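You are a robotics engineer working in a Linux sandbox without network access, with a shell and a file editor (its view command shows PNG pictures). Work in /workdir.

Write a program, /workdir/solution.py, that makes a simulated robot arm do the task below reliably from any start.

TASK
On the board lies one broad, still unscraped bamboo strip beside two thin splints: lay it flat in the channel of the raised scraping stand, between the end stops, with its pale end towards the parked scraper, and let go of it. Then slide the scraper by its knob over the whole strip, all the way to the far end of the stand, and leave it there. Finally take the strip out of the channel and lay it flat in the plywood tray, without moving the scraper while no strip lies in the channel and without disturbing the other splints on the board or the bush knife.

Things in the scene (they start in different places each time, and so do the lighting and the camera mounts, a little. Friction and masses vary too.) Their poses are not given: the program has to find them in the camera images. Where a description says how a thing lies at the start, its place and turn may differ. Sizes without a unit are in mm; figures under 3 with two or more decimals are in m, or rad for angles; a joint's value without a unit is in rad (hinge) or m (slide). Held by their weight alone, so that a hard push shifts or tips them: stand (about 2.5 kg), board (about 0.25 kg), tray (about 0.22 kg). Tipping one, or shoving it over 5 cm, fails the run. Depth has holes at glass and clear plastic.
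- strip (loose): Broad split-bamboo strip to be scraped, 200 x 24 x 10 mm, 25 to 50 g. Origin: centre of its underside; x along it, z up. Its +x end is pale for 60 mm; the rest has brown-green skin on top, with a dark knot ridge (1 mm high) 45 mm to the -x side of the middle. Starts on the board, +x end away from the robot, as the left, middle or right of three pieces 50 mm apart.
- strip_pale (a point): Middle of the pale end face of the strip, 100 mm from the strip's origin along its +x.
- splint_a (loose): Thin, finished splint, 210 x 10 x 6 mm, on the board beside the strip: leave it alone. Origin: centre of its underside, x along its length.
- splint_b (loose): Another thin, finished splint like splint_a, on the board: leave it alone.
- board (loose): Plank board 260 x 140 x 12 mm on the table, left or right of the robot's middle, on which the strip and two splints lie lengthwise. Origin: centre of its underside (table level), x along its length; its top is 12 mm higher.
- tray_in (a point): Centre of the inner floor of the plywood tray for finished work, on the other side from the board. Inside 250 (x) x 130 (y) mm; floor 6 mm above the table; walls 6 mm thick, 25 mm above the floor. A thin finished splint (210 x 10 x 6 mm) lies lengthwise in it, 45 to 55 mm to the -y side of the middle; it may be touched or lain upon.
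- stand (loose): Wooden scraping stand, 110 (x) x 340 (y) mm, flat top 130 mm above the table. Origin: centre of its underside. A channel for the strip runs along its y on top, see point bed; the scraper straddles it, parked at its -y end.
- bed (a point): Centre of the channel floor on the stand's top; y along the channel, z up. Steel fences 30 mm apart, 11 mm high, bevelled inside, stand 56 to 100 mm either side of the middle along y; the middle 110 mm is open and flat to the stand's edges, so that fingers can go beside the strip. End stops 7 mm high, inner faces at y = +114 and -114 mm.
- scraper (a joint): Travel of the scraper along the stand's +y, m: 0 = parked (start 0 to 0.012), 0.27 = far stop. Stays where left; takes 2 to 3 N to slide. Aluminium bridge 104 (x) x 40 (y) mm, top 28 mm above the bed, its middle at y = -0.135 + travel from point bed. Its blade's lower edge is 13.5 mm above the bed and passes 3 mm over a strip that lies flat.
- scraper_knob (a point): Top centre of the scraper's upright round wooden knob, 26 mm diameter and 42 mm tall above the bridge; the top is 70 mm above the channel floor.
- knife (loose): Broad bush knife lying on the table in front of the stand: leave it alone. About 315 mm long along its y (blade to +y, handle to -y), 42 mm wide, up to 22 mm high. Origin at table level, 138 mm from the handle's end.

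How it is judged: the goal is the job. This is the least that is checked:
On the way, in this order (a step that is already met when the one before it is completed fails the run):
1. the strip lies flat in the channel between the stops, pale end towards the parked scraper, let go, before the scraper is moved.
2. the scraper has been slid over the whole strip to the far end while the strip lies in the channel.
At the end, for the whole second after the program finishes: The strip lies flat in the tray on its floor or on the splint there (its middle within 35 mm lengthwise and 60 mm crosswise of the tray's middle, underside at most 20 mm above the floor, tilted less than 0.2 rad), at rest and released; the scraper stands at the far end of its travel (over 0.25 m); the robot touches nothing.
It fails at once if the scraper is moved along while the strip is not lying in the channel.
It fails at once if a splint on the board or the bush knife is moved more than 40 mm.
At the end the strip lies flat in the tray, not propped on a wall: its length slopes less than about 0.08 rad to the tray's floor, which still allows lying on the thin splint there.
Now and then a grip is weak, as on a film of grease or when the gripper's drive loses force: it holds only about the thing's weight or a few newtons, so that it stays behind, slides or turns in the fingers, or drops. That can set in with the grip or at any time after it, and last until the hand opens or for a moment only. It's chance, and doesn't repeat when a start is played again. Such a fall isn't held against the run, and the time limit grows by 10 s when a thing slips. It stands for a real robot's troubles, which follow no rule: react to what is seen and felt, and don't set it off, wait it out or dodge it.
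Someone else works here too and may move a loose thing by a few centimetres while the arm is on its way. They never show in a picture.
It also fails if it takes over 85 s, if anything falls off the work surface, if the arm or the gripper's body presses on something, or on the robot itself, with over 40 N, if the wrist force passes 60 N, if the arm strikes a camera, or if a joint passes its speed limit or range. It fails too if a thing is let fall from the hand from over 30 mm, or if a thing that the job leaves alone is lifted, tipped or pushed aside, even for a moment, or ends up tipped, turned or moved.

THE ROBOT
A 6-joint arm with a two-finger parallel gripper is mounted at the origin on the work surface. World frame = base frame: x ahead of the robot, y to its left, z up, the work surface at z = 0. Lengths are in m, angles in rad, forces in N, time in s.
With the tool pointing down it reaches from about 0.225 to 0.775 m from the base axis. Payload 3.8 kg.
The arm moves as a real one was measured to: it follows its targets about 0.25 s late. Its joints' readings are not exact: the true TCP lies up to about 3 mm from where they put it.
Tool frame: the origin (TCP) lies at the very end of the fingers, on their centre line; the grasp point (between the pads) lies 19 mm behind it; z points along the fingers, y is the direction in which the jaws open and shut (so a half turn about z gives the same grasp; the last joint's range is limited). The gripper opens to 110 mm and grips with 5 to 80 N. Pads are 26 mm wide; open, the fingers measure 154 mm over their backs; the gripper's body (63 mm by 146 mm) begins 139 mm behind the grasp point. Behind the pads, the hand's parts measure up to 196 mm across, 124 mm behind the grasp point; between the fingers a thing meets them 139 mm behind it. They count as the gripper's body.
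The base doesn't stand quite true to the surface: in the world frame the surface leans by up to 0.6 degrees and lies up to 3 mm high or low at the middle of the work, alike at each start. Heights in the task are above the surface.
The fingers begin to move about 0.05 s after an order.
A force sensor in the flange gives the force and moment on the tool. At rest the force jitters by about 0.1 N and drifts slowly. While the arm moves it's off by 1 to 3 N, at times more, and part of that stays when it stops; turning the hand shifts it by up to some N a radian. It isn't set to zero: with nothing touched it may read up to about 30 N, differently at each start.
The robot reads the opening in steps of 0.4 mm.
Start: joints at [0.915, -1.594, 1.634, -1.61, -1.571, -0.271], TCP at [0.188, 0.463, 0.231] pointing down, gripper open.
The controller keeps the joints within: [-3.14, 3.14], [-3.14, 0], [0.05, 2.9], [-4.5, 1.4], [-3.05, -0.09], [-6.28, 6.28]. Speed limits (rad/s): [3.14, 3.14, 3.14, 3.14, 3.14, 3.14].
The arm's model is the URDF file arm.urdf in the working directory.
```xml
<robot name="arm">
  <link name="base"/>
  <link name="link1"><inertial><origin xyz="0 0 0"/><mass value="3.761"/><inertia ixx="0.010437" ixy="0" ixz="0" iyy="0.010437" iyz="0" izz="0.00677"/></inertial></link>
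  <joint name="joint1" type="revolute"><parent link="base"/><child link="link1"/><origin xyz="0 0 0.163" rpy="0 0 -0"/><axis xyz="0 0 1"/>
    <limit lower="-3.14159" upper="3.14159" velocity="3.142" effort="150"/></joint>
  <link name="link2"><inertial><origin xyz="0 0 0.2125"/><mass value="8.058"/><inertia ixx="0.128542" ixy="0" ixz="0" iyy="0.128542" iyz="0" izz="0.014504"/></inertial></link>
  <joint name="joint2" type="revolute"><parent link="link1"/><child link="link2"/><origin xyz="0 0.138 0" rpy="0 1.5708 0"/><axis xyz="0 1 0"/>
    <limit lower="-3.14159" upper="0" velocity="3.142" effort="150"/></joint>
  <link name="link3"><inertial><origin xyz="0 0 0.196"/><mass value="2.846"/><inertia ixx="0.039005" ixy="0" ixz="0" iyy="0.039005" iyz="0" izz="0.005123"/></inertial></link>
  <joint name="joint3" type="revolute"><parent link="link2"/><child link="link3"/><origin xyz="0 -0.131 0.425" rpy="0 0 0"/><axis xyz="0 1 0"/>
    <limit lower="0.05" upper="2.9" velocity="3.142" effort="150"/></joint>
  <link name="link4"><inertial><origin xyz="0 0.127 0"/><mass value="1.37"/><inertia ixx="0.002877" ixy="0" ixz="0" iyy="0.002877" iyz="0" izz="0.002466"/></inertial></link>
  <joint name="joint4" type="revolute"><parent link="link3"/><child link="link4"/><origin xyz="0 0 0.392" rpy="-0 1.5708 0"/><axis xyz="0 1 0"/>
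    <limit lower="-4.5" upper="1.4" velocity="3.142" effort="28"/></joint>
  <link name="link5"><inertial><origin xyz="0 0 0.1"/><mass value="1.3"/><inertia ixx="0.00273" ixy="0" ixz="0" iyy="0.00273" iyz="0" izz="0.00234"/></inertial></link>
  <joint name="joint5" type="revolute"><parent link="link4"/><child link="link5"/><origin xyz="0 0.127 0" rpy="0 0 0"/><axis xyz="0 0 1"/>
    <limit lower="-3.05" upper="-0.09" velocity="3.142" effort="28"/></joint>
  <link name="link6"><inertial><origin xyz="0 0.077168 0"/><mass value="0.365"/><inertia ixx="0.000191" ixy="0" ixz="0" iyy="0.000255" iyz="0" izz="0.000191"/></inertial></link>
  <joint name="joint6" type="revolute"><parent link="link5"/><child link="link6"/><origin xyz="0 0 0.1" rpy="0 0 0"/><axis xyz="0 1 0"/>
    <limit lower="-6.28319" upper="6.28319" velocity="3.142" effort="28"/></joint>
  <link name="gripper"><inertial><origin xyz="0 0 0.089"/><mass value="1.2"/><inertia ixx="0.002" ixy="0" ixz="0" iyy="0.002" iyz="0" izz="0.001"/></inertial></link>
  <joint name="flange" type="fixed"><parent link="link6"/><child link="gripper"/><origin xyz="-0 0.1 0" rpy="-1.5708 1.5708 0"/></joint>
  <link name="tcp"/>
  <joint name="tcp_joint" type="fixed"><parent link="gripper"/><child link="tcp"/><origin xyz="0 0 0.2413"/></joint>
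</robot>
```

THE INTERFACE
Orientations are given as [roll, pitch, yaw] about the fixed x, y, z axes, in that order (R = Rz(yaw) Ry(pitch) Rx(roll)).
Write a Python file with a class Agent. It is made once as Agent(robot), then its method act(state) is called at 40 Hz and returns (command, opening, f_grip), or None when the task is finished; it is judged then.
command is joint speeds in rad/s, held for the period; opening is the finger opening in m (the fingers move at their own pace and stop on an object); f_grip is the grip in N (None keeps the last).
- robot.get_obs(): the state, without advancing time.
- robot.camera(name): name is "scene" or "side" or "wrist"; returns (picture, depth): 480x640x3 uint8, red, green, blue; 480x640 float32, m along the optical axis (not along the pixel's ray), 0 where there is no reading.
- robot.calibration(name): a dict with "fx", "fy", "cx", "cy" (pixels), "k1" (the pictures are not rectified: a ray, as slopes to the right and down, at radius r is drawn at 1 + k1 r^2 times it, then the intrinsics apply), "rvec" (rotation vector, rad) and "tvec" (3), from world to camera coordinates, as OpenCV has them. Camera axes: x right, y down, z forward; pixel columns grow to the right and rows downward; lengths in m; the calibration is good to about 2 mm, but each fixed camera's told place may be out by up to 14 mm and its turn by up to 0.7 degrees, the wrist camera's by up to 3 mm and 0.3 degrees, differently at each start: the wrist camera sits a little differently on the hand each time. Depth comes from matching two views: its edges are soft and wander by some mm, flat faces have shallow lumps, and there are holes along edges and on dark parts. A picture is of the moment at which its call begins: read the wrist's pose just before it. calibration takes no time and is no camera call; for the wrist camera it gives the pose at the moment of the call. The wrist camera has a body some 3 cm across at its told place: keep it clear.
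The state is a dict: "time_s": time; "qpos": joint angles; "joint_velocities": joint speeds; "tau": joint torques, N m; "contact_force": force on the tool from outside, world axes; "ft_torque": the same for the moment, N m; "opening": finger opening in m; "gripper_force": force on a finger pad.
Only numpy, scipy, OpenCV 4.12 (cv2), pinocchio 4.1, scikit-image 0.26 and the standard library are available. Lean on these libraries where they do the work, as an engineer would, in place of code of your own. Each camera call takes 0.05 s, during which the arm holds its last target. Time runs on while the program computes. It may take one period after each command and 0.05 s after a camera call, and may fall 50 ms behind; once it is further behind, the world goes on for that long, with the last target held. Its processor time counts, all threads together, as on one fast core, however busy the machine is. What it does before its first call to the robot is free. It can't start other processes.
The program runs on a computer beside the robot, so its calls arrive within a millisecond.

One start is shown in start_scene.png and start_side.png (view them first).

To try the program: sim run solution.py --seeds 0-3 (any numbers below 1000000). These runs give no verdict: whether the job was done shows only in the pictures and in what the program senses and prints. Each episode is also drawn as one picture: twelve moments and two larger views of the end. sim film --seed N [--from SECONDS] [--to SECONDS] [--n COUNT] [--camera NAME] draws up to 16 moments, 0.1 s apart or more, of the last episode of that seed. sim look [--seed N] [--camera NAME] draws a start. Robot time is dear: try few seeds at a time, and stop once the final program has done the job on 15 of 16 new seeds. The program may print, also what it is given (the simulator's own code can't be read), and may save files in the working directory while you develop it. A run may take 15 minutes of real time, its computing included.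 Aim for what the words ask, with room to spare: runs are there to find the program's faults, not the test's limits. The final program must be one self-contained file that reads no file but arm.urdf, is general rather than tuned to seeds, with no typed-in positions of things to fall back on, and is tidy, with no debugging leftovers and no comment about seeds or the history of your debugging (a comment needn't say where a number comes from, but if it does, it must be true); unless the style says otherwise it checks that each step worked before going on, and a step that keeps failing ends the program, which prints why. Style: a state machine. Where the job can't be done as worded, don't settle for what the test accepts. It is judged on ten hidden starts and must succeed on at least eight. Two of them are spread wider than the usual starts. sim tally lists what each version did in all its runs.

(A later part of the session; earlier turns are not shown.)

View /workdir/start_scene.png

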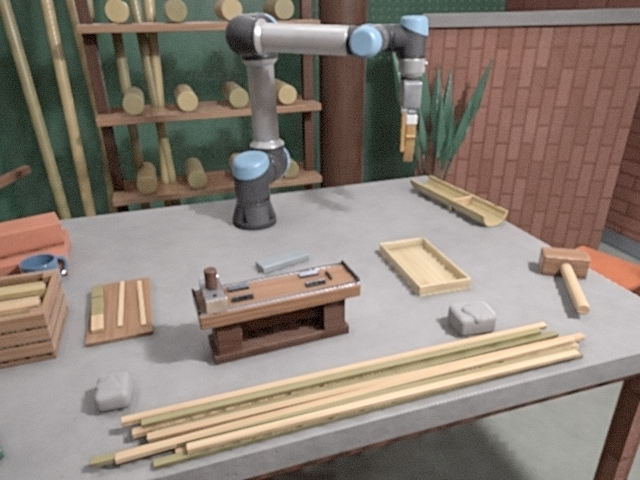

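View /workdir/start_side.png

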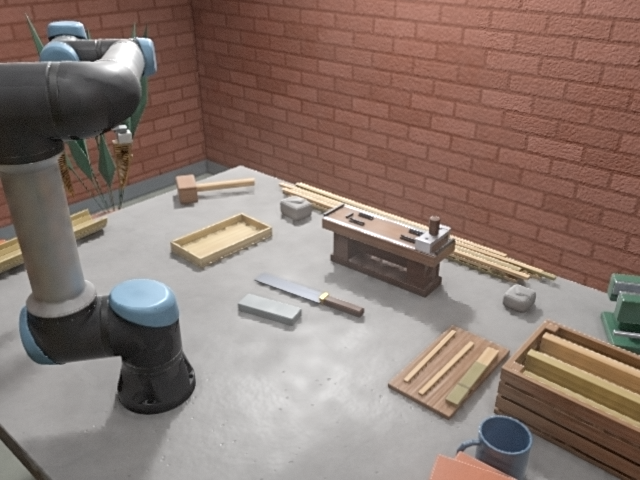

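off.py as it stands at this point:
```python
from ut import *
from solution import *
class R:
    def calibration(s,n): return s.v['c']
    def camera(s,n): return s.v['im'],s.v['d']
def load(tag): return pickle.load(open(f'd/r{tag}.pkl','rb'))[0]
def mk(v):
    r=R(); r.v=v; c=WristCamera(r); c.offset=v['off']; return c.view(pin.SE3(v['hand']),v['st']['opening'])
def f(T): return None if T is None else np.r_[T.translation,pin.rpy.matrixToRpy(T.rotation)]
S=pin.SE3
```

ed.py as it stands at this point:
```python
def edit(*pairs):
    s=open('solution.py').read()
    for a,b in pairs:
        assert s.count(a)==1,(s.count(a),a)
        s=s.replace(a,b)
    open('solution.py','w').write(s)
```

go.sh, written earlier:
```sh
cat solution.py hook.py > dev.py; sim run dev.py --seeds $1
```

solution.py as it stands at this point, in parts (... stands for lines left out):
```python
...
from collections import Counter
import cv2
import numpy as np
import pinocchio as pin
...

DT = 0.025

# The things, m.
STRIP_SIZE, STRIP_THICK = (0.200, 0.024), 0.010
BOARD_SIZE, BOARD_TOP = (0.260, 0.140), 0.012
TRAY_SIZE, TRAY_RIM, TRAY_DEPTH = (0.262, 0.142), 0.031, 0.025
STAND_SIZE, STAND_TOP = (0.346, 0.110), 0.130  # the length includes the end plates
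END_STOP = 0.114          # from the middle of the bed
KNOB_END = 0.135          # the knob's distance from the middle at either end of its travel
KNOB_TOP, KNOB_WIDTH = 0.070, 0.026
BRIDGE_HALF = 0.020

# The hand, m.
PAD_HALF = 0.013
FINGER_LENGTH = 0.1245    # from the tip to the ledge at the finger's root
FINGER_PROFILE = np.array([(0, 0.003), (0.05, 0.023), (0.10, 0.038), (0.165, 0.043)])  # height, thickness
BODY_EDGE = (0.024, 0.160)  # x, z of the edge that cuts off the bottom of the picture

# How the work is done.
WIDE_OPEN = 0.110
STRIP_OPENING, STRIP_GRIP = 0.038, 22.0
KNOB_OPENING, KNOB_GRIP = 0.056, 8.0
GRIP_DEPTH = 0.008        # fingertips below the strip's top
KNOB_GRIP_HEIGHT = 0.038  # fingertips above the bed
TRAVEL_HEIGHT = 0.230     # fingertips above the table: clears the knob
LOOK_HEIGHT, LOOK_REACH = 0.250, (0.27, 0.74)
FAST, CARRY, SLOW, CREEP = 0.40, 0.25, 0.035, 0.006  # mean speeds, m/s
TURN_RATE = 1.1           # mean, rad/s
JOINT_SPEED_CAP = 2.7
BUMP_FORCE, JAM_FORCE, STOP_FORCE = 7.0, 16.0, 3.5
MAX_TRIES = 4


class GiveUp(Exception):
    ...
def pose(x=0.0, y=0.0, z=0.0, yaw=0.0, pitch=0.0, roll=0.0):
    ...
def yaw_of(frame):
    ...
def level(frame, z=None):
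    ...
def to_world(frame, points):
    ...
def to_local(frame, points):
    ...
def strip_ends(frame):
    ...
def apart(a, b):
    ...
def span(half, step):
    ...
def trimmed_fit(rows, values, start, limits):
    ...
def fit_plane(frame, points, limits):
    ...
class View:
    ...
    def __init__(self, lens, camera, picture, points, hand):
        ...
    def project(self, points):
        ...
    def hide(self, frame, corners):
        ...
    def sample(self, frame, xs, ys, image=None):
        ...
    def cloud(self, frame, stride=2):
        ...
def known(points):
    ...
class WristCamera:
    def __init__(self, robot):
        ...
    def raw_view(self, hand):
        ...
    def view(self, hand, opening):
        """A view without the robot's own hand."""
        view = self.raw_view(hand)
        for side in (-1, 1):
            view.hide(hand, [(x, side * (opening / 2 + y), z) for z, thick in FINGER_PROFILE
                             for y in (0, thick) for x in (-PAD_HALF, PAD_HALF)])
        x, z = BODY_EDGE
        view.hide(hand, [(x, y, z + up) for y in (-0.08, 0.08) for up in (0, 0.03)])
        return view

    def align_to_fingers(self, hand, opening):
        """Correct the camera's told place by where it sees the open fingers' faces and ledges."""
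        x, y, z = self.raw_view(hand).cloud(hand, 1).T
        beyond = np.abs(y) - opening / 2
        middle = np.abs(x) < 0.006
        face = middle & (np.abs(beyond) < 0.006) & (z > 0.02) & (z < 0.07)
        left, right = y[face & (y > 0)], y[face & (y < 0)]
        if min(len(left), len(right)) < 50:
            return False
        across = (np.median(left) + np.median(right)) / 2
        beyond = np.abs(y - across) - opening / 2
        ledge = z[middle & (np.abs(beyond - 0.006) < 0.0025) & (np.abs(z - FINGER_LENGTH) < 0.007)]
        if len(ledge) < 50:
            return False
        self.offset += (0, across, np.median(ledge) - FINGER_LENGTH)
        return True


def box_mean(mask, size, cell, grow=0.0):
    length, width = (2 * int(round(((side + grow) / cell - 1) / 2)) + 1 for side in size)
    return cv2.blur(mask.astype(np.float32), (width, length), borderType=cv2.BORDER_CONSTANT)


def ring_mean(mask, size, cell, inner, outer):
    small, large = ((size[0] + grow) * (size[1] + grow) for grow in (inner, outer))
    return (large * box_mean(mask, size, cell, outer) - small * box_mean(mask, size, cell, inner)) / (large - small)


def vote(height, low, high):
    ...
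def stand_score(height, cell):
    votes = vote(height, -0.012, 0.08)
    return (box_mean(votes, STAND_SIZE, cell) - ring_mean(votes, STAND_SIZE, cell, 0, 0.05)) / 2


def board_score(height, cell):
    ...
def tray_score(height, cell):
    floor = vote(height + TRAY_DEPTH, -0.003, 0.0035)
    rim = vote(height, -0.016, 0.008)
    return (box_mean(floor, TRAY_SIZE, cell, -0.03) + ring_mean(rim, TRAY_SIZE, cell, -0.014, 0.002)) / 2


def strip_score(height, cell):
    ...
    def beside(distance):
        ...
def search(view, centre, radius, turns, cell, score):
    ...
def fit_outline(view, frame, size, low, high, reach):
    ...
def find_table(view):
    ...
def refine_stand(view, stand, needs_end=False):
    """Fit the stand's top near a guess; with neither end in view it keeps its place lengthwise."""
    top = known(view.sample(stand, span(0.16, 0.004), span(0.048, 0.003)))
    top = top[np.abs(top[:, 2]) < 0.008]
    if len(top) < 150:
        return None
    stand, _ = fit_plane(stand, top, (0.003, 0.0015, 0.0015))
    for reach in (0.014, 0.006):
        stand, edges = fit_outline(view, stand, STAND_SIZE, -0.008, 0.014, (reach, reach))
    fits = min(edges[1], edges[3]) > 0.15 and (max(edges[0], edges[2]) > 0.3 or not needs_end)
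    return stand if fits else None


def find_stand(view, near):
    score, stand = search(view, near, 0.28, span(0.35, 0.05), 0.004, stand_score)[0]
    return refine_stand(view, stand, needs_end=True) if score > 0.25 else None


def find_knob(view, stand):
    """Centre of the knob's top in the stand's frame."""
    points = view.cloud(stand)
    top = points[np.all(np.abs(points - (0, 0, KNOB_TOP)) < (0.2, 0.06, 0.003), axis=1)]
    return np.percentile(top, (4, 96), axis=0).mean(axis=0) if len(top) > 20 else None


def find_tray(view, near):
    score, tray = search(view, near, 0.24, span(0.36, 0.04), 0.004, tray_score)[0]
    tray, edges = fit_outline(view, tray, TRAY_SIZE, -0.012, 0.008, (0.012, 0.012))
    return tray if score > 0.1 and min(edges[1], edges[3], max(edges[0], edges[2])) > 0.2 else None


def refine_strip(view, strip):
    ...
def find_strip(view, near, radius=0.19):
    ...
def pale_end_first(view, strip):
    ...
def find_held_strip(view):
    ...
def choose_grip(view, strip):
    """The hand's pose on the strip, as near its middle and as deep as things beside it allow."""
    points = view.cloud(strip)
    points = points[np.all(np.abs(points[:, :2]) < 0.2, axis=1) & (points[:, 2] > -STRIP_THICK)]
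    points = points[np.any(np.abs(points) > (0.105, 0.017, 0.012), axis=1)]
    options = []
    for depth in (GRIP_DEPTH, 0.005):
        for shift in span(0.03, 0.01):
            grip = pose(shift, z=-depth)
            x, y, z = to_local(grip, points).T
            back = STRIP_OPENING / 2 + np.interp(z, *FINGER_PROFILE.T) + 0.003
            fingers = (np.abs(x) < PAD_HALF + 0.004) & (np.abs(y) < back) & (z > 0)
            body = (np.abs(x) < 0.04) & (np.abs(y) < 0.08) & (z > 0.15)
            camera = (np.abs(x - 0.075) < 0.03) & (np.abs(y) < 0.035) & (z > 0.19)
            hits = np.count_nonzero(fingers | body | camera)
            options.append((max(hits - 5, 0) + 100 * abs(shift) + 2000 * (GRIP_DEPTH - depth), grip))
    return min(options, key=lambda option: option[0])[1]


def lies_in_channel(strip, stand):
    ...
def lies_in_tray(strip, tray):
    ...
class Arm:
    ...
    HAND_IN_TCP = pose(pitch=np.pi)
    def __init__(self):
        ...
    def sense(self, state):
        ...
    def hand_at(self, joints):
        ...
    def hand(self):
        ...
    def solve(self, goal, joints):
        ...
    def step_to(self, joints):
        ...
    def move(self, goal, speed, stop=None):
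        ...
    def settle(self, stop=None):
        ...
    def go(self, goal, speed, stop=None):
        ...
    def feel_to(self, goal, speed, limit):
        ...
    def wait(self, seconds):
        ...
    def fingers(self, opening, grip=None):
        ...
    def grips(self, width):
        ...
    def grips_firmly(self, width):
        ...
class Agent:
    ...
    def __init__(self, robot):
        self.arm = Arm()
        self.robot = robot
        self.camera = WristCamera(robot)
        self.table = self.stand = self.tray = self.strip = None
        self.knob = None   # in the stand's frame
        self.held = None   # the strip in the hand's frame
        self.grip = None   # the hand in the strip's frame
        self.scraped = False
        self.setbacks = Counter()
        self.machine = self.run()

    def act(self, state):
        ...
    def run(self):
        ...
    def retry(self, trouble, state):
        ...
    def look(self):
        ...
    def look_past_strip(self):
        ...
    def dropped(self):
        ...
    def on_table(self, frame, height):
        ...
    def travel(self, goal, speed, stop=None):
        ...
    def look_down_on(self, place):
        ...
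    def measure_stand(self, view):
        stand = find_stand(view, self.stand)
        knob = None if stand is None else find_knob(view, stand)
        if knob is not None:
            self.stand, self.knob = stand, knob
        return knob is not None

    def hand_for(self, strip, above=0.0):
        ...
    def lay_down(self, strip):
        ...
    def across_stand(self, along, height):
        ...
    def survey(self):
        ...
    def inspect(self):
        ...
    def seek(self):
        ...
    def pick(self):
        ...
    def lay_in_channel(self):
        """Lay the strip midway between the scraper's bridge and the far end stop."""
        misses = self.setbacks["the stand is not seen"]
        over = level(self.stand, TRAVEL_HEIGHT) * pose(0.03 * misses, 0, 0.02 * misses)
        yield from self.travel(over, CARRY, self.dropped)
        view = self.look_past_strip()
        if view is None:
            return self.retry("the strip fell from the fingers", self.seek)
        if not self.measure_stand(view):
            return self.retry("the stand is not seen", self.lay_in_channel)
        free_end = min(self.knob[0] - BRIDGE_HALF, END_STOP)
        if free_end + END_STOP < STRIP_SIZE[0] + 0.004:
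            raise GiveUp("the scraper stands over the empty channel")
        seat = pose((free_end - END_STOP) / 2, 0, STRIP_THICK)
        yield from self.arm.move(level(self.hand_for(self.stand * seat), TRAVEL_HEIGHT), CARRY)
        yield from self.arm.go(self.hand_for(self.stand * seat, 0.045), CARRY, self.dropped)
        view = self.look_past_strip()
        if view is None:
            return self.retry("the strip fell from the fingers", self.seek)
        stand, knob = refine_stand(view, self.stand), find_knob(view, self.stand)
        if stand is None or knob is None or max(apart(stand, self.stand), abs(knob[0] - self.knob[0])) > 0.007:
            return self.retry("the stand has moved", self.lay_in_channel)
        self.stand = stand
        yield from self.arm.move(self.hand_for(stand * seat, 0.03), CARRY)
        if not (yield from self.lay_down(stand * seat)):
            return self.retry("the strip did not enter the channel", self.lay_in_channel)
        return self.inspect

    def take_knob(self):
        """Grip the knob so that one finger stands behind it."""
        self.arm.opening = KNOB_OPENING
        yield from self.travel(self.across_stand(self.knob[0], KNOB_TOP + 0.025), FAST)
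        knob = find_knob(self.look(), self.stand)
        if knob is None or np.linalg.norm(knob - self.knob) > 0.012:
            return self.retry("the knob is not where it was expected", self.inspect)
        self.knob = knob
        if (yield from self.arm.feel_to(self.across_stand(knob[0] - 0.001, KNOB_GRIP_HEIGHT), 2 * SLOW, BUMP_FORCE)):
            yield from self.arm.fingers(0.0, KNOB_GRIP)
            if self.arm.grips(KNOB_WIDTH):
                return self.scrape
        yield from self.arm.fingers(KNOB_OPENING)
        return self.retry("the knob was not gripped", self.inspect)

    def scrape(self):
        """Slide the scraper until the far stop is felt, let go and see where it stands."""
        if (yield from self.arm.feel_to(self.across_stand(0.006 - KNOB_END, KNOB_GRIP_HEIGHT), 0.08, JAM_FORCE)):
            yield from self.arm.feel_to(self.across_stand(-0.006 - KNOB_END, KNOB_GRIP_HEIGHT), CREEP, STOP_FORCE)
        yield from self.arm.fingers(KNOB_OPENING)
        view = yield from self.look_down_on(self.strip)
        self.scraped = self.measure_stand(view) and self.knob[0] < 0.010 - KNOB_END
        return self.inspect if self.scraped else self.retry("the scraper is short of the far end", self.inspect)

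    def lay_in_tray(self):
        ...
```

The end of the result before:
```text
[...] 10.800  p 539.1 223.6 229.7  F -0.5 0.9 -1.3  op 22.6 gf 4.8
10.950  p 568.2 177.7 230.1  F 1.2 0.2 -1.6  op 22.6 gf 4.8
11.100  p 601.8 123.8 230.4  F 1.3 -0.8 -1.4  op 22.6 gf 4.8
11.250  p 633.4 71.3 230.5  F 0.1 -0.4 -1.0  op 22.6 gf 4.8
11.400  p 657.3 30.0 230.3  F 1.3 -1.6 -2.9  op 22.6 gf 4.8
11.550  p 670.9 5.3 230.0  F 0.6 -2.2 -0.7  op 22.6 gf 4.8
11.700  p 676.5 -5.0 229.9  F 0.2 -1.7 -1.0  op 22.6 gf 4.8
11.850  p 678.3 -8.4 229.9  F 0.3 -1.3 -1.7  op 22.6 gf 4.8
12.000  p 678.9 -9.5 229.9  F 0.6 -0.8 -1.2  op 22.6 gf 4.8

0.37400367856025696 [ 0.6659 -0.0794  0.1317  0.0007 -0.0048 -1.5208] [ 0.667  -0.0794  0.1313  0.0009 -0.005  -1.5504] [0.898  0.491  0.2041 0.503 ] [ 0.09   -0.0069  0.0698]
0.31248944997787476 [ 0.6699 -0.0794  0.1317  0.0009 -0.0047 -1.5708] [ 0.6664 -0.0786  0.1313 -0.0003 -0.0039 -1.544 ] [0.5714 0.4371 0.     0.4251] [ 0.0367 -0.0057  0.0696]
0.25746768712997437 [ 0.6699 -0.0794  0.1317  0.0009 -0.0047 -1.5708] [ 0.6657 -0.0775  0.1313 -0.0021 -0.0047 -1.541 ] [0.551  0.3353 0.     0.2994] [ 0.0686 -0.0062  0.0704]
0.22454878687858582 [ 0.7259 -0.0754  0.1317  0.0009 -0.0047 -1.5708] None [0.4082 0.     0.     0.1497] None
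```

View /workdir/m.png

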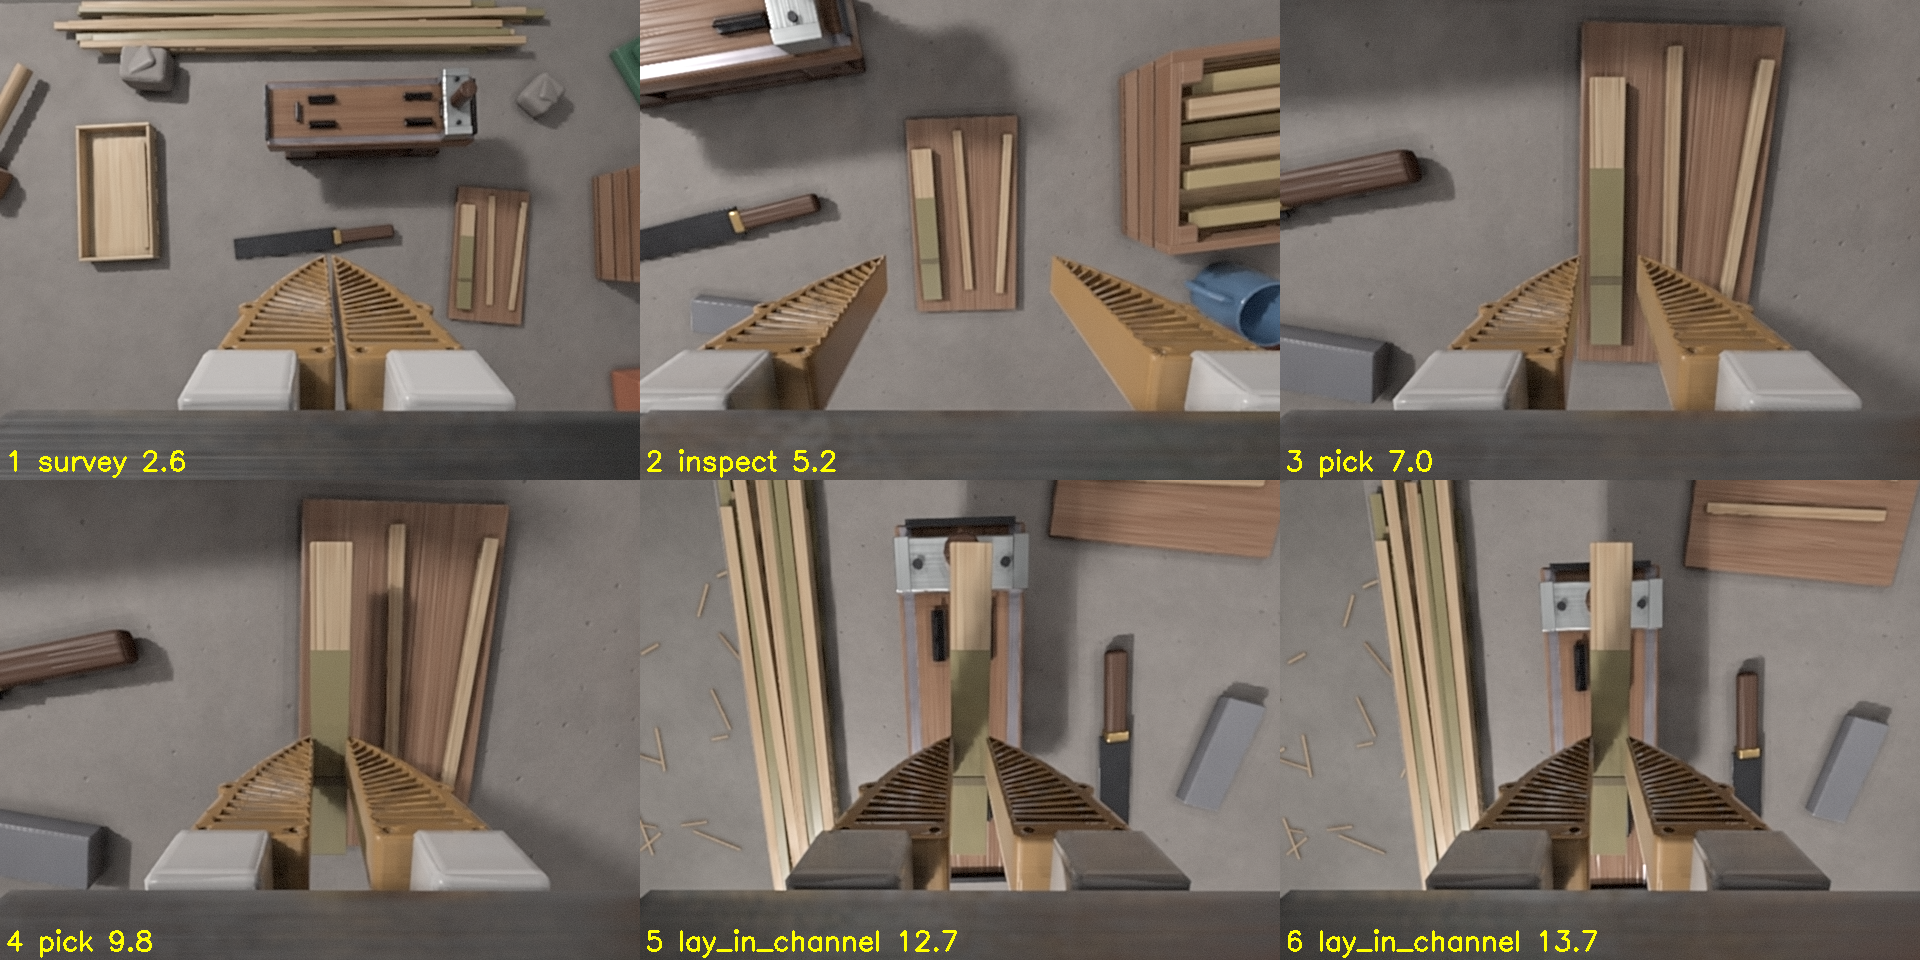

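```bash
cd /workdir; python3 -c "
from off import *
v=load(72998)[2]; w=mk(v); s=pale_end_first(w,find_strip(w,S(v['strip'])))
P=to_local(s,w.points); m=(abs(P[...,0])<.1)&(abs(P[...,1])<.08)&(P[...,2]>.02); print(m.sum(),np.unique(np.nonzero(m)[0]),P[m][::20]); print(v['d'][400:416,320])
"
python3 - <<'E'
from ed import edit
edit(
("""BODY_EDGE = (0.024, 0.160)  # x, z of the edge that cuts off the bottom of the picture
""","""BODY_HEIGHT = 0.150       # no part of the gripper's body is nearer to the fingertips
"""),
("""        x, z = BODY_EDGE
        view.hide(hand, [(x, y, z + up) for y in (-0.08, 0.08) for up in (0, 0.03)])
""",""),
("""        view = self.raw_view(hand)
        for side""","""        view = self.raw_view(hand)
        body_rows = (to_local(hand, view.points[:, ::16])[..., 2] > BODY_HEIGHT).mean(axis=1) > 0.5
        view.points[body_rows.argmax() - 14:] = np.nan
        for side"""),
("& (z > 0.15)","& (z > BODY_HEIGHT)"),
("FINGER_LENGTH = 0.1245 ","FINGER_LENGTH = 0.124  "),
("""END_STOP = 0.114          # from the middle of the bed
KNOB_END = 0.135          # the knob's distance from the middle at either end of its travel
KNOB_TOP, KNOB_WIDTH = 0.070, 0.026
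BRIDGE_HALF = 0.020
""","""KNOB_TOP, KNOB_WIDTH = 0.070, 0.026
BRIDGE_TOP, BRIDGE_HALF = 0.028, 0.020
END_STOP = 0.114          # from the middle of the bed
PARKED, FAR_END = 0.123, -0.135  # the scraper's x on the stand: parked at this or more; at the far stop
"""),
("""def find_knob(view, stand):""","""def find_scraper(view, stand):
    \"\"\"The scraper's x on the stand, from the edge of its bridge that faces the middle.\"\"\"
    x, y, z = view.cloud(stand).T
    x = x[(np.abs(x) < 0.2) & (np.abs(np.abs(y) - 0.036) < 0.012) & (np.abs(z - BRIDGE_TOP) < 0.002)]
    if len(x) < 40:
        return None
    low, high = np.percentile(x[np.abs(x - np.median(x)) < 1.5 * BRIDGE_HALF], (1, 99))
    return low + BRIDGE_HALF if low + high > 0 else high - BRIDGE_HALF


def find_knob(view, stand):"""),
("""    return tray if score > 0.1 and min(edges[1], edges[3], max(edges[0], edges[2])) > 0.2 else None
""","""    if score < 0.1 or min(edges[1], edges[3], max(edges[0], edges[2])) < 0.2:
        return None
    floor = known(view.sample(tray * pose(z=-TRAY_DEPTH), span(0.11, 0.004), span(0.055, 0.003)))
    return tray * pose(z=np.median(floor[:, 2]))
"""),
("vote(height + TRAY_DEPTH, -0.003, 0.0035)","vote(height + TRAY_DEPTH, -0.005, 0.005)"),
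("""        self.knob = None   # in the stand's frame
        self.held = None   # the strip in the hand's frame
        self.grip = None   # the hand in the strip's frame
""","""        self.scraper = None  # its x on the stand
        self.held = None     # the strip in the hand's frame
        self.grip = None     # the hand in the strip's frame
"""),
("""        knob = None if stand is None else find_knob(view, stand)
        if knob is not None:
            self.stand, self.knob = stand, knob
        return knob is not None
""","""        scraper = None if stand is None else find_scraper(view, stand)
        if scraper is not None:
            self.stand, self.scraper = stand, scraper
        return scraper is not None
"""),
("""        free_end = min(self.knob[0] - BRIDGE_HALF, END_STOP)
""","""        free_end = min(self.scraper, PARKED) - BRIDGE_HALF
"""),
("""        stand, knob = refine_stand(view, self.stand), find_knob(view, self.stand)
        if stand is None or knob is None or max(apart(stand, self.stand), abs(knob[0] - self.knob[0])) > 0.007:
""","""        stand, scraper = refine_stand(view, self.stand), find_scraper(view, self.stand)
        if stand is None or scraper is None or max(apart(stand, self.stand), abs(scraper - self.scraper)) > 0.006:
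"""),
("self.across_stand(self.knob[0], KNOB_TOP","self.across_stand(self.scraper, KNOB_TOP"),
("np.linalg.norm(knob - self.knob) > 0.012","np.linalg.norm(knob[:2] - (self.scraper, 0)) > 0.012"),
("""        self.knob = knob
""",""),
("0.006 - KNOB_END, KNOB_GRIP_HEIGHT), 0.08","FAR_END + 0.007, KNOB_GRIP_HEIGHT), STROKE"),
("-0.006 - KNOB_END","FAR_END - 0.008"),
("self.knob[0] < 0.010 - KNOB_END","self.scraper < FAR_END + 0.007"),
("FAST, CARRY, SLOW, CREEP = 0.40, 0.25, 0.035, 0.006","FAST, CARRY, STROKE, SLOW, CREEP = 0.40, 0.25, 0.08, 0.035, 0.006"),
)
E
sed -i 's/s\.knob/s.scraper/g' hook.py
cat > t2.py <<'E'
from off import *
import glob,sys
for fn in sys.argv[1:] or [x[3:-4] for x in glob.glob('d/r*.pkl')]:
    V=load(fn); w=mk(V[1]); tb=find_table(w); o=[]
    for h,y,p in ((STAND_TOP,-np.pi/2,stand_score),(TRAY_RIM,0,tray_score),(BOARD_TOP,0,board_score)):
        r=search(w,tb*pose(.45,0,h,y),.64,span(1.2,.06),.004,p); o+=[r[0][0],max([s for s,T in r if np.linalg.norm(T.translation-r[0][1].translation)>.15]+[0])]
    print(fn,'survey',np.round(o,2))
    for v in V[2:]:
        w=mk(v)
        if v['tag']=='inspect':
            s=find_strip(w,S(v['strip']))
            if s is None: print('  none'); continue
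            g=[]
            for e in (.075,-.075):
                c=w.sample(s,e+span(.016,.002),span(.005,.001),w.picture).mean((0,1)); g.append(np.log(c[1]/c[0]))
            print('  inspect',np.round(g,3),'grip',f(choose_grip(w,s))[[0,2]],'edges',fit_outline(w,s,STRIP_SIZE,-.004,.004,(.012,.005))[1].round(2), find_scraper(w,find_stand(w,S(v['stand']))) if s.translation[2]>.1 else '')
        if v['tag'].startswith('lay'):
            h=find_held_strip(w)
            if h is None: print('  not held'); continue
            w.hide(w.hand*h,[(x,y,z) for x in(-.1,.1) for y in (-.012,.012) for z in (0,-.01)])
            if 'tray' in v['tag']:
                sc,t=search(w,S(v['tray']),0.24,span(.36,.04),.004,tray_score)[0]; print('  tray',round(sc,2),fit_outline(w,t,TRAY_SIZE,-.012,.008,(.012,.012))[1].round(2),f(find_tray(w,S(v['tray']))))
            else:
                sc,t=search(w,S(v['stand']),0.28,span(.35,.05),.004,stand_score)[0]; t=refine_stand(w,t); print('  stand',round(sc,2),fit_outline(w,t,STAND_SIZE,-.008,.014,(.006,.006))[1].round(2),f(t),find_scraper(w,t))
E
python3 t2.py 2>&1 | tail -80
```

```text
152 [301 302 303 304 305 306 307 308 352 353 354 355 356 357 358 359 360 361 362 363 364 365 366 367 368 369 370 371 372 373 374 375 376 377 378 379 380 381 382 383] [[0.0077 0.0727 0.2548]
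 [0.0251 0.049  0.304 ]
 [0.0177 0.0651 0.331 ]
 [0.027  0.049  0.3503]
 [0.0272 0.0488 0.3529]
 [0.0245 0.0531 0.3511]
 [0.0254 0.0518 0.3558]
 [0.0281 0.0487 0.3633]]
[0.543  0.5434 0.5426 0.5445 0.545  0.5445 0.5418 0.4951 0.     0.     0.0977 0.0765 0.0713 0.0708 0.0708 0.0705]
72998 survey [0.97 0.24 1.1  0.13 0.92 0.25]
  inspect [-0.14  -0.071] grip [-0.03  -0.008] edges [1. 1. 1. 1.] 
  stand 0.47 [0.92 0.5  0.   0.5 ] [ 0.6669 -0.08    0.1313  0.001  -0.0053 -1.5476] 0.1339110053010741
  stand 0.41 [0.   0.44 0.   0.45] [ 0.6671 -0.0994  0.1313 -0.0009 -0.0054 -1.5453] 0.11535283863852192
  stand 0.34 [0.   0.35 0.   0.28] [ 0.6673 -0.1154  0.1314 -0.003  -0.0062 -1.5478] 0.09906051737631609
  stand 0.3 [0.   0.31 0.   0.29] [ 0.6679 -0.1634  0.1314  0.0019 -0.0048 -1.5346] 0.05192232279150384
80585 survey [0.95 0.24 1.05 0.13 0.93 0.  ]
  inspect [-0.145 -0.069] grip [ 0.    -0.008] edges [1. 1. 1. 1.] 
  stand 0.43 [0.98 0.46 0.   0.38] [ 0.6693  0.0135  0.132   0.0059 -0.0028 -1.5542] 0.1368184155698813
  stand 0.43 [0.92 0.47 0.   0.45] [ 0.6689  0.0124  0.1319  0.0028 -0.003  -1.5436] 0.13491804553733913
  inspect [-0.145 -0.058] grip [ 0.    -0.008] edges [1. 1. 1. 1.] 0.13632709628127593
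  inspect [-0.144 -0.063] grip [ 0.    -0.008] edges [1. 1. 1. 1.] -0.13305860301816402
  tray 0.34 [1.   0.65 0.02 0.64] [ 0.515  -0.2904  0.0344 -0.0029  0.0006 -0.0239]
  tray 0.38 [0.98 0.61 0.   0.58] [ 0.5148 -0.2909  0.0342 -0.0029  0.0007 -0.018 ]
  inspect [-0.148 -0.064] grip [ 0.    -0.008] edges [1.   0.98 1.   1.  ] 
73283 survey [0.95 0.23 1.13 0.12 0.91 0.  ]
  inspect [-0.197 -0.079] grip [ 0.    -0.008] edges [1.   0.98 1.   1.  ] 
  stand 0.47 [0.92 0.51 0.04 0.48] [ 0.7074  0.0098  0.1306 -0.0007 -0.0023 -1.6638] 0.12952996292904717
  stand 0.42 [0.06 0.53 0.   0.46] [ 0.7242  0.004   0.1309 -0.0017 -0.0013 -1.6499] 0.1320111031354321
  stand 0.5 [0.94 0.59 0.   0.53] [ 0.7237  0.0003  0.1307 -0.0057 -0.0039 -1.6523] 0.12906025528975337
  stand 0.44 [0.94 0.52 0.   0.44] [ 0.7241 -0.0003  0.1307 -0.0009 -0.0043 -1.6589] 0.12772387138941663
  inspect [-0.198 -0.073] grip [ 0.    -0.008] edges [1. 1. 1. 1.] 0.13092573460589849
  inspect [-0.197 -0.081] grip [ 0.    -0.008] edges [1. 1. 1. 1.] -0.13404472265525058
  tray 0.41 [1.   0.7  0.   0.62] [ 0.5144  0.3312  0.0301 -0.0067 -0.0006 -0.0218]
  tray 0.44 [1.   0.62 0.05 0.58] [ 0.5143  0.3313  0.0304 -0.0067 -0.0006 -0.0232]
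  inspect [-0.201 -0.085] grip [ 0.    -0.008] edges [1. 1. 1. 1.] 
491072 survey [0.98 0.24 1.02 0.11 0.92 0.  ]
  inspect [-0.178 -0.065] grip [ 0.    -0.008] edges [1. 1. 1. 1.] 
  stand 0.48 [0.96 0.54 0.06 0.47] [ 0.6381  0.0705  0.1315  0.0029 -0.0019 -1.4495] 0.13345436423173915
  stand 0.44 [0.94 0.49 0.   0.47] [ 0.6389  0.069   0.1313  0.0029 -0.0021 -1.4607] 0.1314093317011593
  inspect [-0.172 -0.064] grip [ 0.    -0.008] edges [1. 1. 1. 1.] 0.13415668291811328
  inspect [-0.171 -0.064] grip [ 0.    -0.008] edges [1. 1. 1. 1.] -0.13328651600054084
  tray 0.43 [1.   0.69 0.   0.62] [ 0.416   0.2446  0.032  -0.0043  0.0002 -0.0657]
  tray 0.37 [0.98 0.61 0.05 0.58] [ 0.416   0.2447  0.0319 -0.0043  0.0002 -0.0673]
  inspect [-0.175 -0.065] grip [ 0.    -0.008] edges [1. 1. 1. 1.] 
11324 survey [0.99 0.23 1.09 0.13 0.92 0.  ]
  inspect [-0.157 -0.067] grip [ 0.    -0.008] edges [1.   0.98 1.   1.  ] 
  stand 0.48 [0.96 0.49 0.08 0.49] [ 0.5556  0.04    0.1325 -0.0036 -0.0002 -1.4565] 0.12753488236098082
  stand 0.43 [0.94 0.51 0.   0.41] [ 0.556   0.039   0.1323  0.     -0.0001 -1.4549] 0.1251320832458867
  inspect [-0.161 -0.056] grip [ 0.    -0.008] edges [1. 1. 1. 1.] 0.12826955148052838
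  inspect [-0.16  -0.068] grip [ 0.    -0.008] edges [1. 1. 1. 1.] -0.13261501438098922
  tray 0.32 [1.   0.64 0.   0.61] [ 0.4091 -0.3387  0.035  -0.0068  0.0022 -0.0002]
  tray 0.38 [0.98 0.6  0.   0.58] [ 0.409  -0.3386  0.0348 -0.0068  0.0022 -0.0012]
  inspect [-0.166 -0.058] grip [ 0.    -0.008] edges [1.   0.98 1.   0.99] 
37398 survey [0.98 0.23 1.07 0.14 0.92 0.  ]
  inspect [-0.163 -0.063] grip [ 0.    -0.008] edges [1. 1. 1. 1.] 
  stand 0.48 [0.94 0.54 0.   0.43] [ 0.6304  0.0507  0.1316  0.0022 -0.001  -1.6223] 0.1307418677865277
  stand 0.44 [0.96 0.47 0.   0.47] [ 0.6302  0.05    0.1315  0.0026 -0.0026 -1.6303] 0.1302755796781902
  inspect [-0.168 -0.055] grip [ 0.    -0.008] edges [1. 1. 1. 1.] 0.13240280281306618
  inspect [-0.167 -0.062] grip [ 0.    -0.008] edges [1. 1. 1. 1.] -0.13402022602377497
  tray 0.34 [0.97 0.65 0.   0.64] [ 0.5861 -0.243   0.0338 -0.0049  0.0007  0.0171]
  tray 0.38 [1.   0.61 0.   0.58] [ 0.5857 -0.2428  0.0337 -0.0049  0.0007  0.0147]
  inspect [-0.179 -0.055] grip [ 0.    -0.008] edges [1.   1.   1.   0.99] 
70948 survey [0.99 0.24 1.11 0.14 0.94 0.  ]
  inspect [-0.168 -0.061] grip [ 0.    -0.008] edges [1. 1. 1. 1.] 
  stand 0.49 [0.98 0.53 0.12 0.43] [ 0.5945 -0.0322  0.133   0.0009 -0.002  -1.4584] 0.1290345459980961
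  stand 0.43 [0.94 0.53 0.   0.44] [ 0.5954 -0.0337  0.1328  0.0021 -0.0007 -1.4641] 0.1266912639072234
  inspect [-0.163 -0.06 ] grip [ 0.    -0.008] edges [1. 1. 1. 1.] 0.12946454798879847
  inspect [-0.161 -0.058] grip [ 0.    -0.008] edges [1. 1. 1. 1.] -0.13327214865177509
  tray 0.35 [0.98 0.59 0.   0.61] [ 0.3552 -0.3548  0.0357 -0.0037  0.0018  0.1823]
  tray 0.38 [0.98 0.61 0.   0.56] [ 0.3545 -0.3552  0.0352 -0.0037  0.0018  0.1841]
  inspect [-0.16  -0.054] grip [ 0.    -0.008] edges [1. 1. 1. 1.]
```

```bash
cd /workdir; python3 -c "
from off import *
import glob
for fn in glob.glob('d/r*.pkl'):
    v=load(fn[3:-4])[0]; r=R(); r.v=v; c=WristCamera(r); h=S(v['hand']); x,y,z=c.raw_view(h).cloud(h,1).T; b=abs(y)-.055
    m=(abs(b-.02)<.005)&(abs(z-.135)<.005); print(fn,m.sum(),np.median(x[m]),h.actInv(c.raw_view(h).camera).translation,f(h.actInv(c.raw_view(h).camera))[3:])
ims=[]
for v in load(72998)[5:]:
    w=mk(v); h=find_held_strip(w); w.hide(w.hand*h,[(x,y,z) for x in(-.1,.1) for y in (-.012,.012) for z in (0,-.01)])
    ims.append(cm(w.sample(S(v['stand']),span(.28,.001),span(.15,.001))[...,2],-.14,.1))
cv2.imwrite('m.png',np.hstack(ims))
"
```

View /workdir/m.png

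```text
d/r72998.pkl 1577 0.015428312421006304 [0.0754 0.0073 0.2215] [ 2.9093  0.0001 -1.5712]
d/r80585.pkl 1615 0.013776456598453491 [0.0754 0.0073 0.2215] [ 2.9093  0.0001 -1.5712]
d/r73283.pkl 1631 0.011138703499873663 [0.0754 0.0073 0.2215] [ 2.9093  0.0001 -1.5712]
d/r491072.pkl 1660 0.012391788540709086 [0.0754 0.0073 0.2215] [ 2.9093  0.0001 -1.5712]
d/r11324.pkl 1615 0.013649596876481441 [0.0754 0.0073 0.2215] [ 2.9093  0.0001 -1.5712]
d/r37398.pkl 1595 0.014218223793183327 [0.0754 0.0073 0.2215] [ 2.9093  0.0001 -1.5712]
d/r70948.pkl 1577 0.01371079817446403 [0.0754 0.0073 0.2215] [ 2.9093  0.0001 -1.5712]
```

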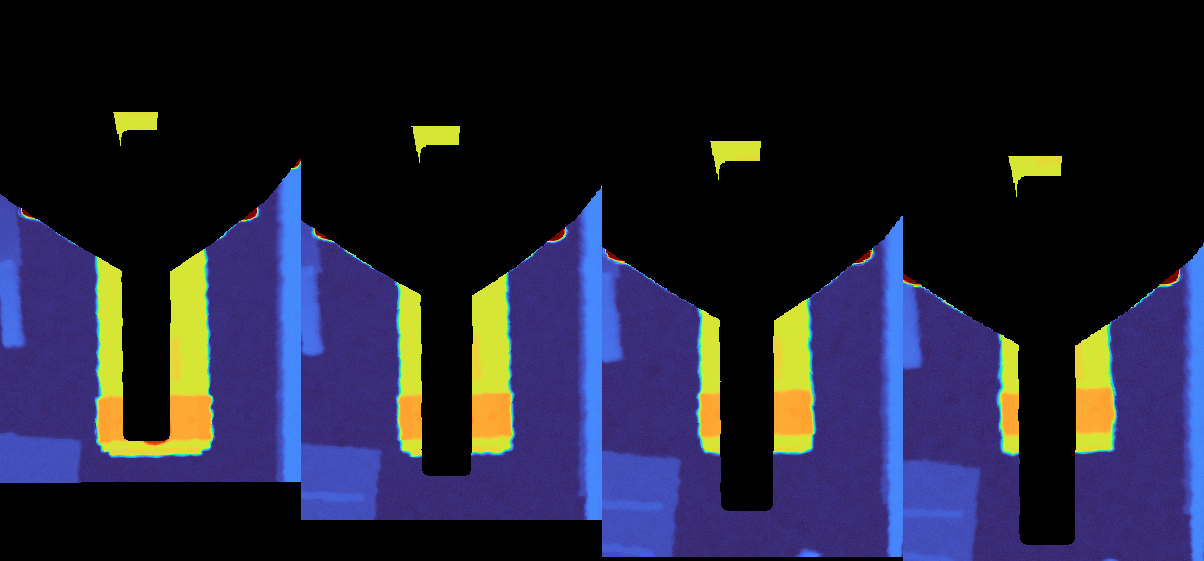

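```bash
cd /workdir; python3 - <<'E'
from ed import edit
edit(
("""    return (box_mean(votes, STAND_SIZE, cell) - ring_mean(votes, STAND_SIZE, cell, 0, 0.05)) / 2""",
 """    return box_mean(votes, STAND_SIZE, cell) - ring_mean(votes > 0, STAND_SIZE, cell, 0, 0.05)"""),
("needs_end=True) if score > 0.25","needs_end=True) if score > 0.1"),
("max(edges[0], edges[2]) > 0.3 or","max(edges[0], edges[2]) > 0.2 or"),
("""def box_mean(mask, size, cell, grow=0.0):
    length, width = (2 * int(round(((side + grow) / cell - 1) / 2)) + 1 for side in size)
    return cv2.blur(mask.astype(np.float32), (width, length), borderType=cv2.BORDER_CONSTANT)
""","""def box_cells(size, cell, grow):
    return [2 * round(((side + grow) / cell - 1) / 2) + 1 for side in size]


def box_mean(mask, size, cell, grow=0.0):
    return cv2.blur(mask.astype(np.float32), box_cells(size, cell, grow)[::-1], borderType=cv2.BORDER_CONSTANT)
"""),
("((size[0] + grow) * (size[1] + grow) for grow","(int(np.prod(box_cells(size, cell, grow))) for grow"),
("for y in (0, thick) for x","for y in (0, thick + 0.004) for x"),
("""        if len(ledge) < 50:
            return False
        self.offset += (0, across,""","""        front = x[(np.abs(beyond - 0.02) < 0.005) & (np.abs(z - FINGER_LENGTH - 0.011) < 0.005)]
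        if min(len(ledge), len(front)) < 50:
            return False
        self.offset += (np.median(front) - PAD_HALF, across,"""),
("""    points = view.cloud(strip)
""","""    points = view.cloud(pose())
    points = to_local(strip, points[points[:, 2] < TRAVEL_HEIGHT])
"""),
("(0.346, 0.110)","(0.348, 0.110)"),
("pose(0.03 * misses, 0, 0.02 * misses)","pose(0.015 * misses, 0, 0.02 * misses)"),
)
E
python3 t2.py 72998 73283 11324 | cut -c1-130; sh go.sh 8-13
```

```text
72998 survey [0.9  0.   0.86 0.1  0.91 0.25]
  inspect [-0.14  -0.071] grip [ 0.    -0.008] edges [1. 1. 1. 1.] 
  stand 0.32 [0.94 0.48 0.   0.5 ] [ 0.667  -0.0789  0.1312  0.0013 -0.0052 -1.5506] 0.13494604362655863
  stand 0.24 [0.47 0.41 0.   0.41] [ 0.6664 -0.0775  0.1313 -0.0005 -0.0044 -1.5437] 0.13717079019720374
  stand 0.2 [0.45 0.32 0.   0.29] [ 0.666  -0.0764  0.1313 -0.0042 -0.0064 -1.5435] 0.13826268242803255
  stand 0.16 [0.43 0.26 0.   0.27] [ 0.6659 -0.0764  0.1311  0.0029 -0.0025 -1.5427] 0.1384508212440643
73283 survey [0.88 0.   0.88 0.09 0.88 0.  ]
  inspect [-0.197 -0.079] grip [ 0.    -0.008] edges [1.   0.98 1.   1.  ] 
  stand 0.33 [0.94 0.5  0.06 0.47] [ 0.7076  0.0109  0.1306 -0.0006 -0.0022 -1.665 ] 0.13058803797197646
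  stand 0.39 [0.06 0.51 0.   0.44] [ 0.7242  0.005   0.1309 -0.0017 -0.0012 -1.6488] 0.13295576036377818
  stand 0.38 [0.94 0.58 0.   0.52] [ 0.7238  0.0013  0.1306 -0.0055 -0.0042 -1.6521] 0.13005672943917446
  stand 0.39 [0.94 0.5  0.   0.45] [ 0.7242  0.0007  0.1307 -0.0009 -0.0045 -1.6594] 0.12874003304931242
  inspect [-0.198 -0.073] grip [ 0.    -0.008] edges [1. 1. 1. 1.] 0.1309789783986509
  inspect [-0.197 -0.081] grip [ 0.    -0.008] edges [1. 1. 1. 1.] -0.13369546722429396
  tray 0.3 [1.   0.67 0.   0.6 ] [ 0.5144  0.3312  0.0301 -0.0067 -0.0006 -0.0216]
  tray 0.32 [1.   0.6  0.05 0.56] [ 0.5143  0.3313  0.0304 -0.0067 -0.0006 -0.0233]
  inspect [-0.201 -0.085] grip [ 0.    -0.008] edges [1. 1. 1. 1.] 
11324 survey [0.89 0.   0.83 0.1  0.92 0.  ]
  inspect [-0.157 -0.067] grip [ 0.    -0.008] edges [1.   0.98 1.   1.  ] 
  stand 0.34 [0.94 0.5  0.06 0.46] [ 0.5554  0.0408  0.1325 -0.0037 -0.     -1.4553] 0.12832165934268855
  stand 0.39 [0.94 0.5  0.   0.41] [ 0.5559  0.0399  0.1323  0.0004  0.0001 -1.4575] 0.12600450873409516
  inspect [-0.161 -0.056] grip [ 0.    -0.008] edges [1. 1. 1. 1.] 0.12821168994174584
  inspect [-0.16  -0.068] grip [ 0.    -0.008] edges [1. 1. 1. 1.] -0.13248401555269354
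  tray 0.24 [1.   0.62 0.   0.59] [ 0.4091 -0.3386  0.035  -0.0068  0.0022 -0.0006]
  tray 0.29 [0.98 0.58 0.   0.56] [ 0.409  -0.3386  0.0348 -0.0068  0.0022 -0.001 ]
  inspect [-0.166 -0.058] grip [ 0.    -0.008] edges [1.   0.98 1.   0.99] 
seed 8: ran (55.76 s, 0.08 s of it while the program computed)
  peaks (forces smoothed over 0.04 s; joint_speed as a share of its limit): {'wrist_N': 7.24, 'joint_speed': 0.67}; upsets: ['stand was moved 16 mm at 13.5 s']
  printed:
    tag 80564 off [0.0002 0.001  0.0007] stand [ 0.6802  0.0387  0.1348 -0.0006 -0.0066 -1.5108] tray [ 0.4447 -0.3779  0.0386 -0.0066 -0.0006 -0.12  ] board [ 0.3833  0.2779  0.0253 -0.0058 -0.0032 -0.54  ]
      held [-0.001   0.0076  0.0036]
    13.8 s: the stand has moved; going to 'lay_in_channel'.
      in stand [-0.0041 -0.0003  0.01   -0.0155  0.0037  0.0002] knob 0.12566143283189812
      in stand [-0.0037 -0.0001  0.01   -0.0089  0.0044 -0.0062] knob -0.13213537032443765
    35.2 s: the fingers have no firm hold of the strip; going to 'inspect'.
      held [-0.001   0.0074  0.0017]
      in stand [-0.0041 -0.0003  0.01   -0.0279  0.0043 -0.0045] knob -0.13213537032443765
      held [-0.0005  0.0077  0.004 ]
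    48.3 s: the strip is not where it was expected; going to 'seek'.
    50.3 s: the strip is not where it was expected; going to 'seek'.
    52.4 s: the strip is not where it was expected; going to 'seek'.
    Stopped in state 'inspect': the strip is not where it was expected, 4 times.
seed 9: ran (44.76 s, 0.08 s of it while the program computed)
  peaks (forces smoothed over 0.04 s; joint_speed as a share of its limit): {'wrist_N': 8.43, 'joint_speed': 0.69}; upsets: ['stand was moved 22 mm at 13.6 s']
  printed:
    tag 81253 off [ 0.0006 -0.0016  0.0005] stand [ 0.6973  0.0116  0.1347  0.0035 -0.0061 -1.5108] tray [ 0.4508  0.4076  0.0324 -0.0048 -0.0051 -0.24  ] board [ 0.4    -0.2799  0.0273 -0.0054 -0.0045 -0.12  ]
      held [-0.0025  0.0078  0.0039]
    14.0 s: the stand has moved; going to 'lay_in_channel'.
      in stand [-0.003   0.0002  0.0101 -0.0092  0.0039  0.0017] knob 0.1290240420417449
      in stand [-0.0021  0.0004  0.0102 -0.0093  0.0005 -0.0081] knob -0.13260319777340535
      held [-0.0015  0.0078  0.0037]
      in tray [ 0.003   0.001  -0.0141 -0.0207  0.0053 -0.0025]
    Done: the scraped strip lies in the tray.
seed 10: ran (42.02 s, 0.09 s of it while the program computed)
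  peaks (forces smoothed over 0.04 s; joint_speed as a share of its limit): {'wrist_N': 6.71, 'joint_speed': 0.77}
  printed:
    tag 53565 off [-0.0013  0.0016 -0.0023] stand [ 0.6329 -0.0447  0.131   0.0006 -0.0031 -1.5108] tray [ 0.4723 -0.3619  0.0328 -0.0031 -0.0009 -0.06  ] board [ 0.3838  0.4363  0.0213 -0.0028 -0.0015 -0.24  ]
      held [-0.0015  0.0054  0.0046]
      in stand [-0.0034  0.0005  0.0102  0.0139  0.0047  0.0042] knob 0.1321709458183263
      in stand [-0.0043  0.0007  0.0102  0.0227  0.0028 -0.006 ] knob -0.1331900865301705
      held [-0.001   0.0079  0.0026]
      in tray [ 0.0014  0.0013 -0.0152  0.026   0.0034  0.0003]
    Done: the scraped strip lies in the tray.
seed 11: ran (41.81 s, 0.08 s of it while the program computed)
  peaks (forces smoothed over 0.04 s; joint_speed as a share of its limit): {'wrist_N': 6.96, 'joint_speed': 0.69}
  printed:
    tag 17725 off [-0.0017 -0.0011 -0.0015] stand [ 0.566   0.0172  0.1321 -0.0002 -0.0091 -1.5708] tray [ 0.4765 -0.2866  0.0359 -0.009   0.0013  0.12  ] board [ 0.53    0.332   0.0212 -0.0091 -0.0003 -0.06  ]
      held [-0.0005  0.0078  0.0012]
      in stand [-0.0042 -0.0004  0.01   -0.0041  0.0034 -0.0034] knob 0.13628187547262022
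      in stand [-0.0039  0.      0.01    0.0048  0.0032 -0.0107] knob -0.13312886121274348
      held [ 0.      0.0077 -0.0015]
      in tray [ 0.001  -0.0014 -0.0148 -0.0037 -0.0005 -0.0051]
    Done: the scraped strip lies in the tray.
seed 12: ran (41.51 s, 0.08 s of it while the program computed)
  peaks (forces smoothed over 0.04 s; joint_speed as a share of its limit): {'wrist_N': 7.03, 'joint_speed': 0.8}
  printed:
    tag 73815 off [0.0014 0.0002 0.0012] stand [ 0.6149  0.0363  0.1308 -0.0001 -0.0022 -1.4508] tray [ 0.4446 -0.3229  0.0326 -0.0022  0.0001  0.12  ] board [ 0.5582  0.4062  0.022  -0.0018 -0.0013 -0.54  ]
      held [-0.0005  0.008   0.0029]
      in stand [-0.013  -0.      0.0101  0.0042  0.0041  0.0099] knob 0.12720704196472718
      in stand [-0.0107  0.0003  0.01    0.003   0.0022  0.0013] knob -0.13406338564185707
      held [0.0005 0.008  0.0015]
      in tray [ 0.0016  0.0006 -0.0151 -0.0207  0.0008 -0.0014]
    Done: the scraped strip lies in the tray.
seed 13: ran (42.39 s, 0.09 s of it while the program computed)
  peaks (forces smoothed over 0.04 s; joint_speed as a share of its limit): {'wrist_N': 7.64, 'joint_speed': 0.68}; upsets: ['stand was moved 32 mm at 11.9 s']
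  printed:
    tag 7223 off [ 0.0008 -0.0016  0.0015] stand [ 0.5936 -0.0511  0.137   0.0034 -0.0073 -1.5708] tray [ 0.3922 -0.3111  0.0392 -0.0068 -0.0042 -0.12  ] board [ 0.4296  0.4029  0.0251 -0.0079 -0.0016  0.24  ]
      held [-0.002   0.0076  0.0021]
      in stand [-0.0056  0.0001  0.0101  0.0109  0.0036 -0.0119] knob 0.13005858658231734
      in stand [-0.0054 -0.0004  0.01    0.0059  0.0033 -0.0128] knob -0.13237716319681417
      held [-0.002   0.0075 -0.0003]
      in tray [ 0.0023 -0.0005 -0.0136 -0.0137 -0.0029 -0.0026]
    Done: the scraped strip lies in the tray.
seed 8 drawn, picture: /workdir/pics/film_17_8.png
seed 9 drawn, picture: /workdir/pics/film_17_9.png
seed 10 drawn, picture: /workdir/pics/film_17_10.png
seed 11 drawn, picture: /workdir/pics/film_17_11.png
seed 12 drawn, picture: /workdir/pics/film_17_12.png
seed 13 drawn, picture: /workdir/pics/film_17_13.png
6 run
```

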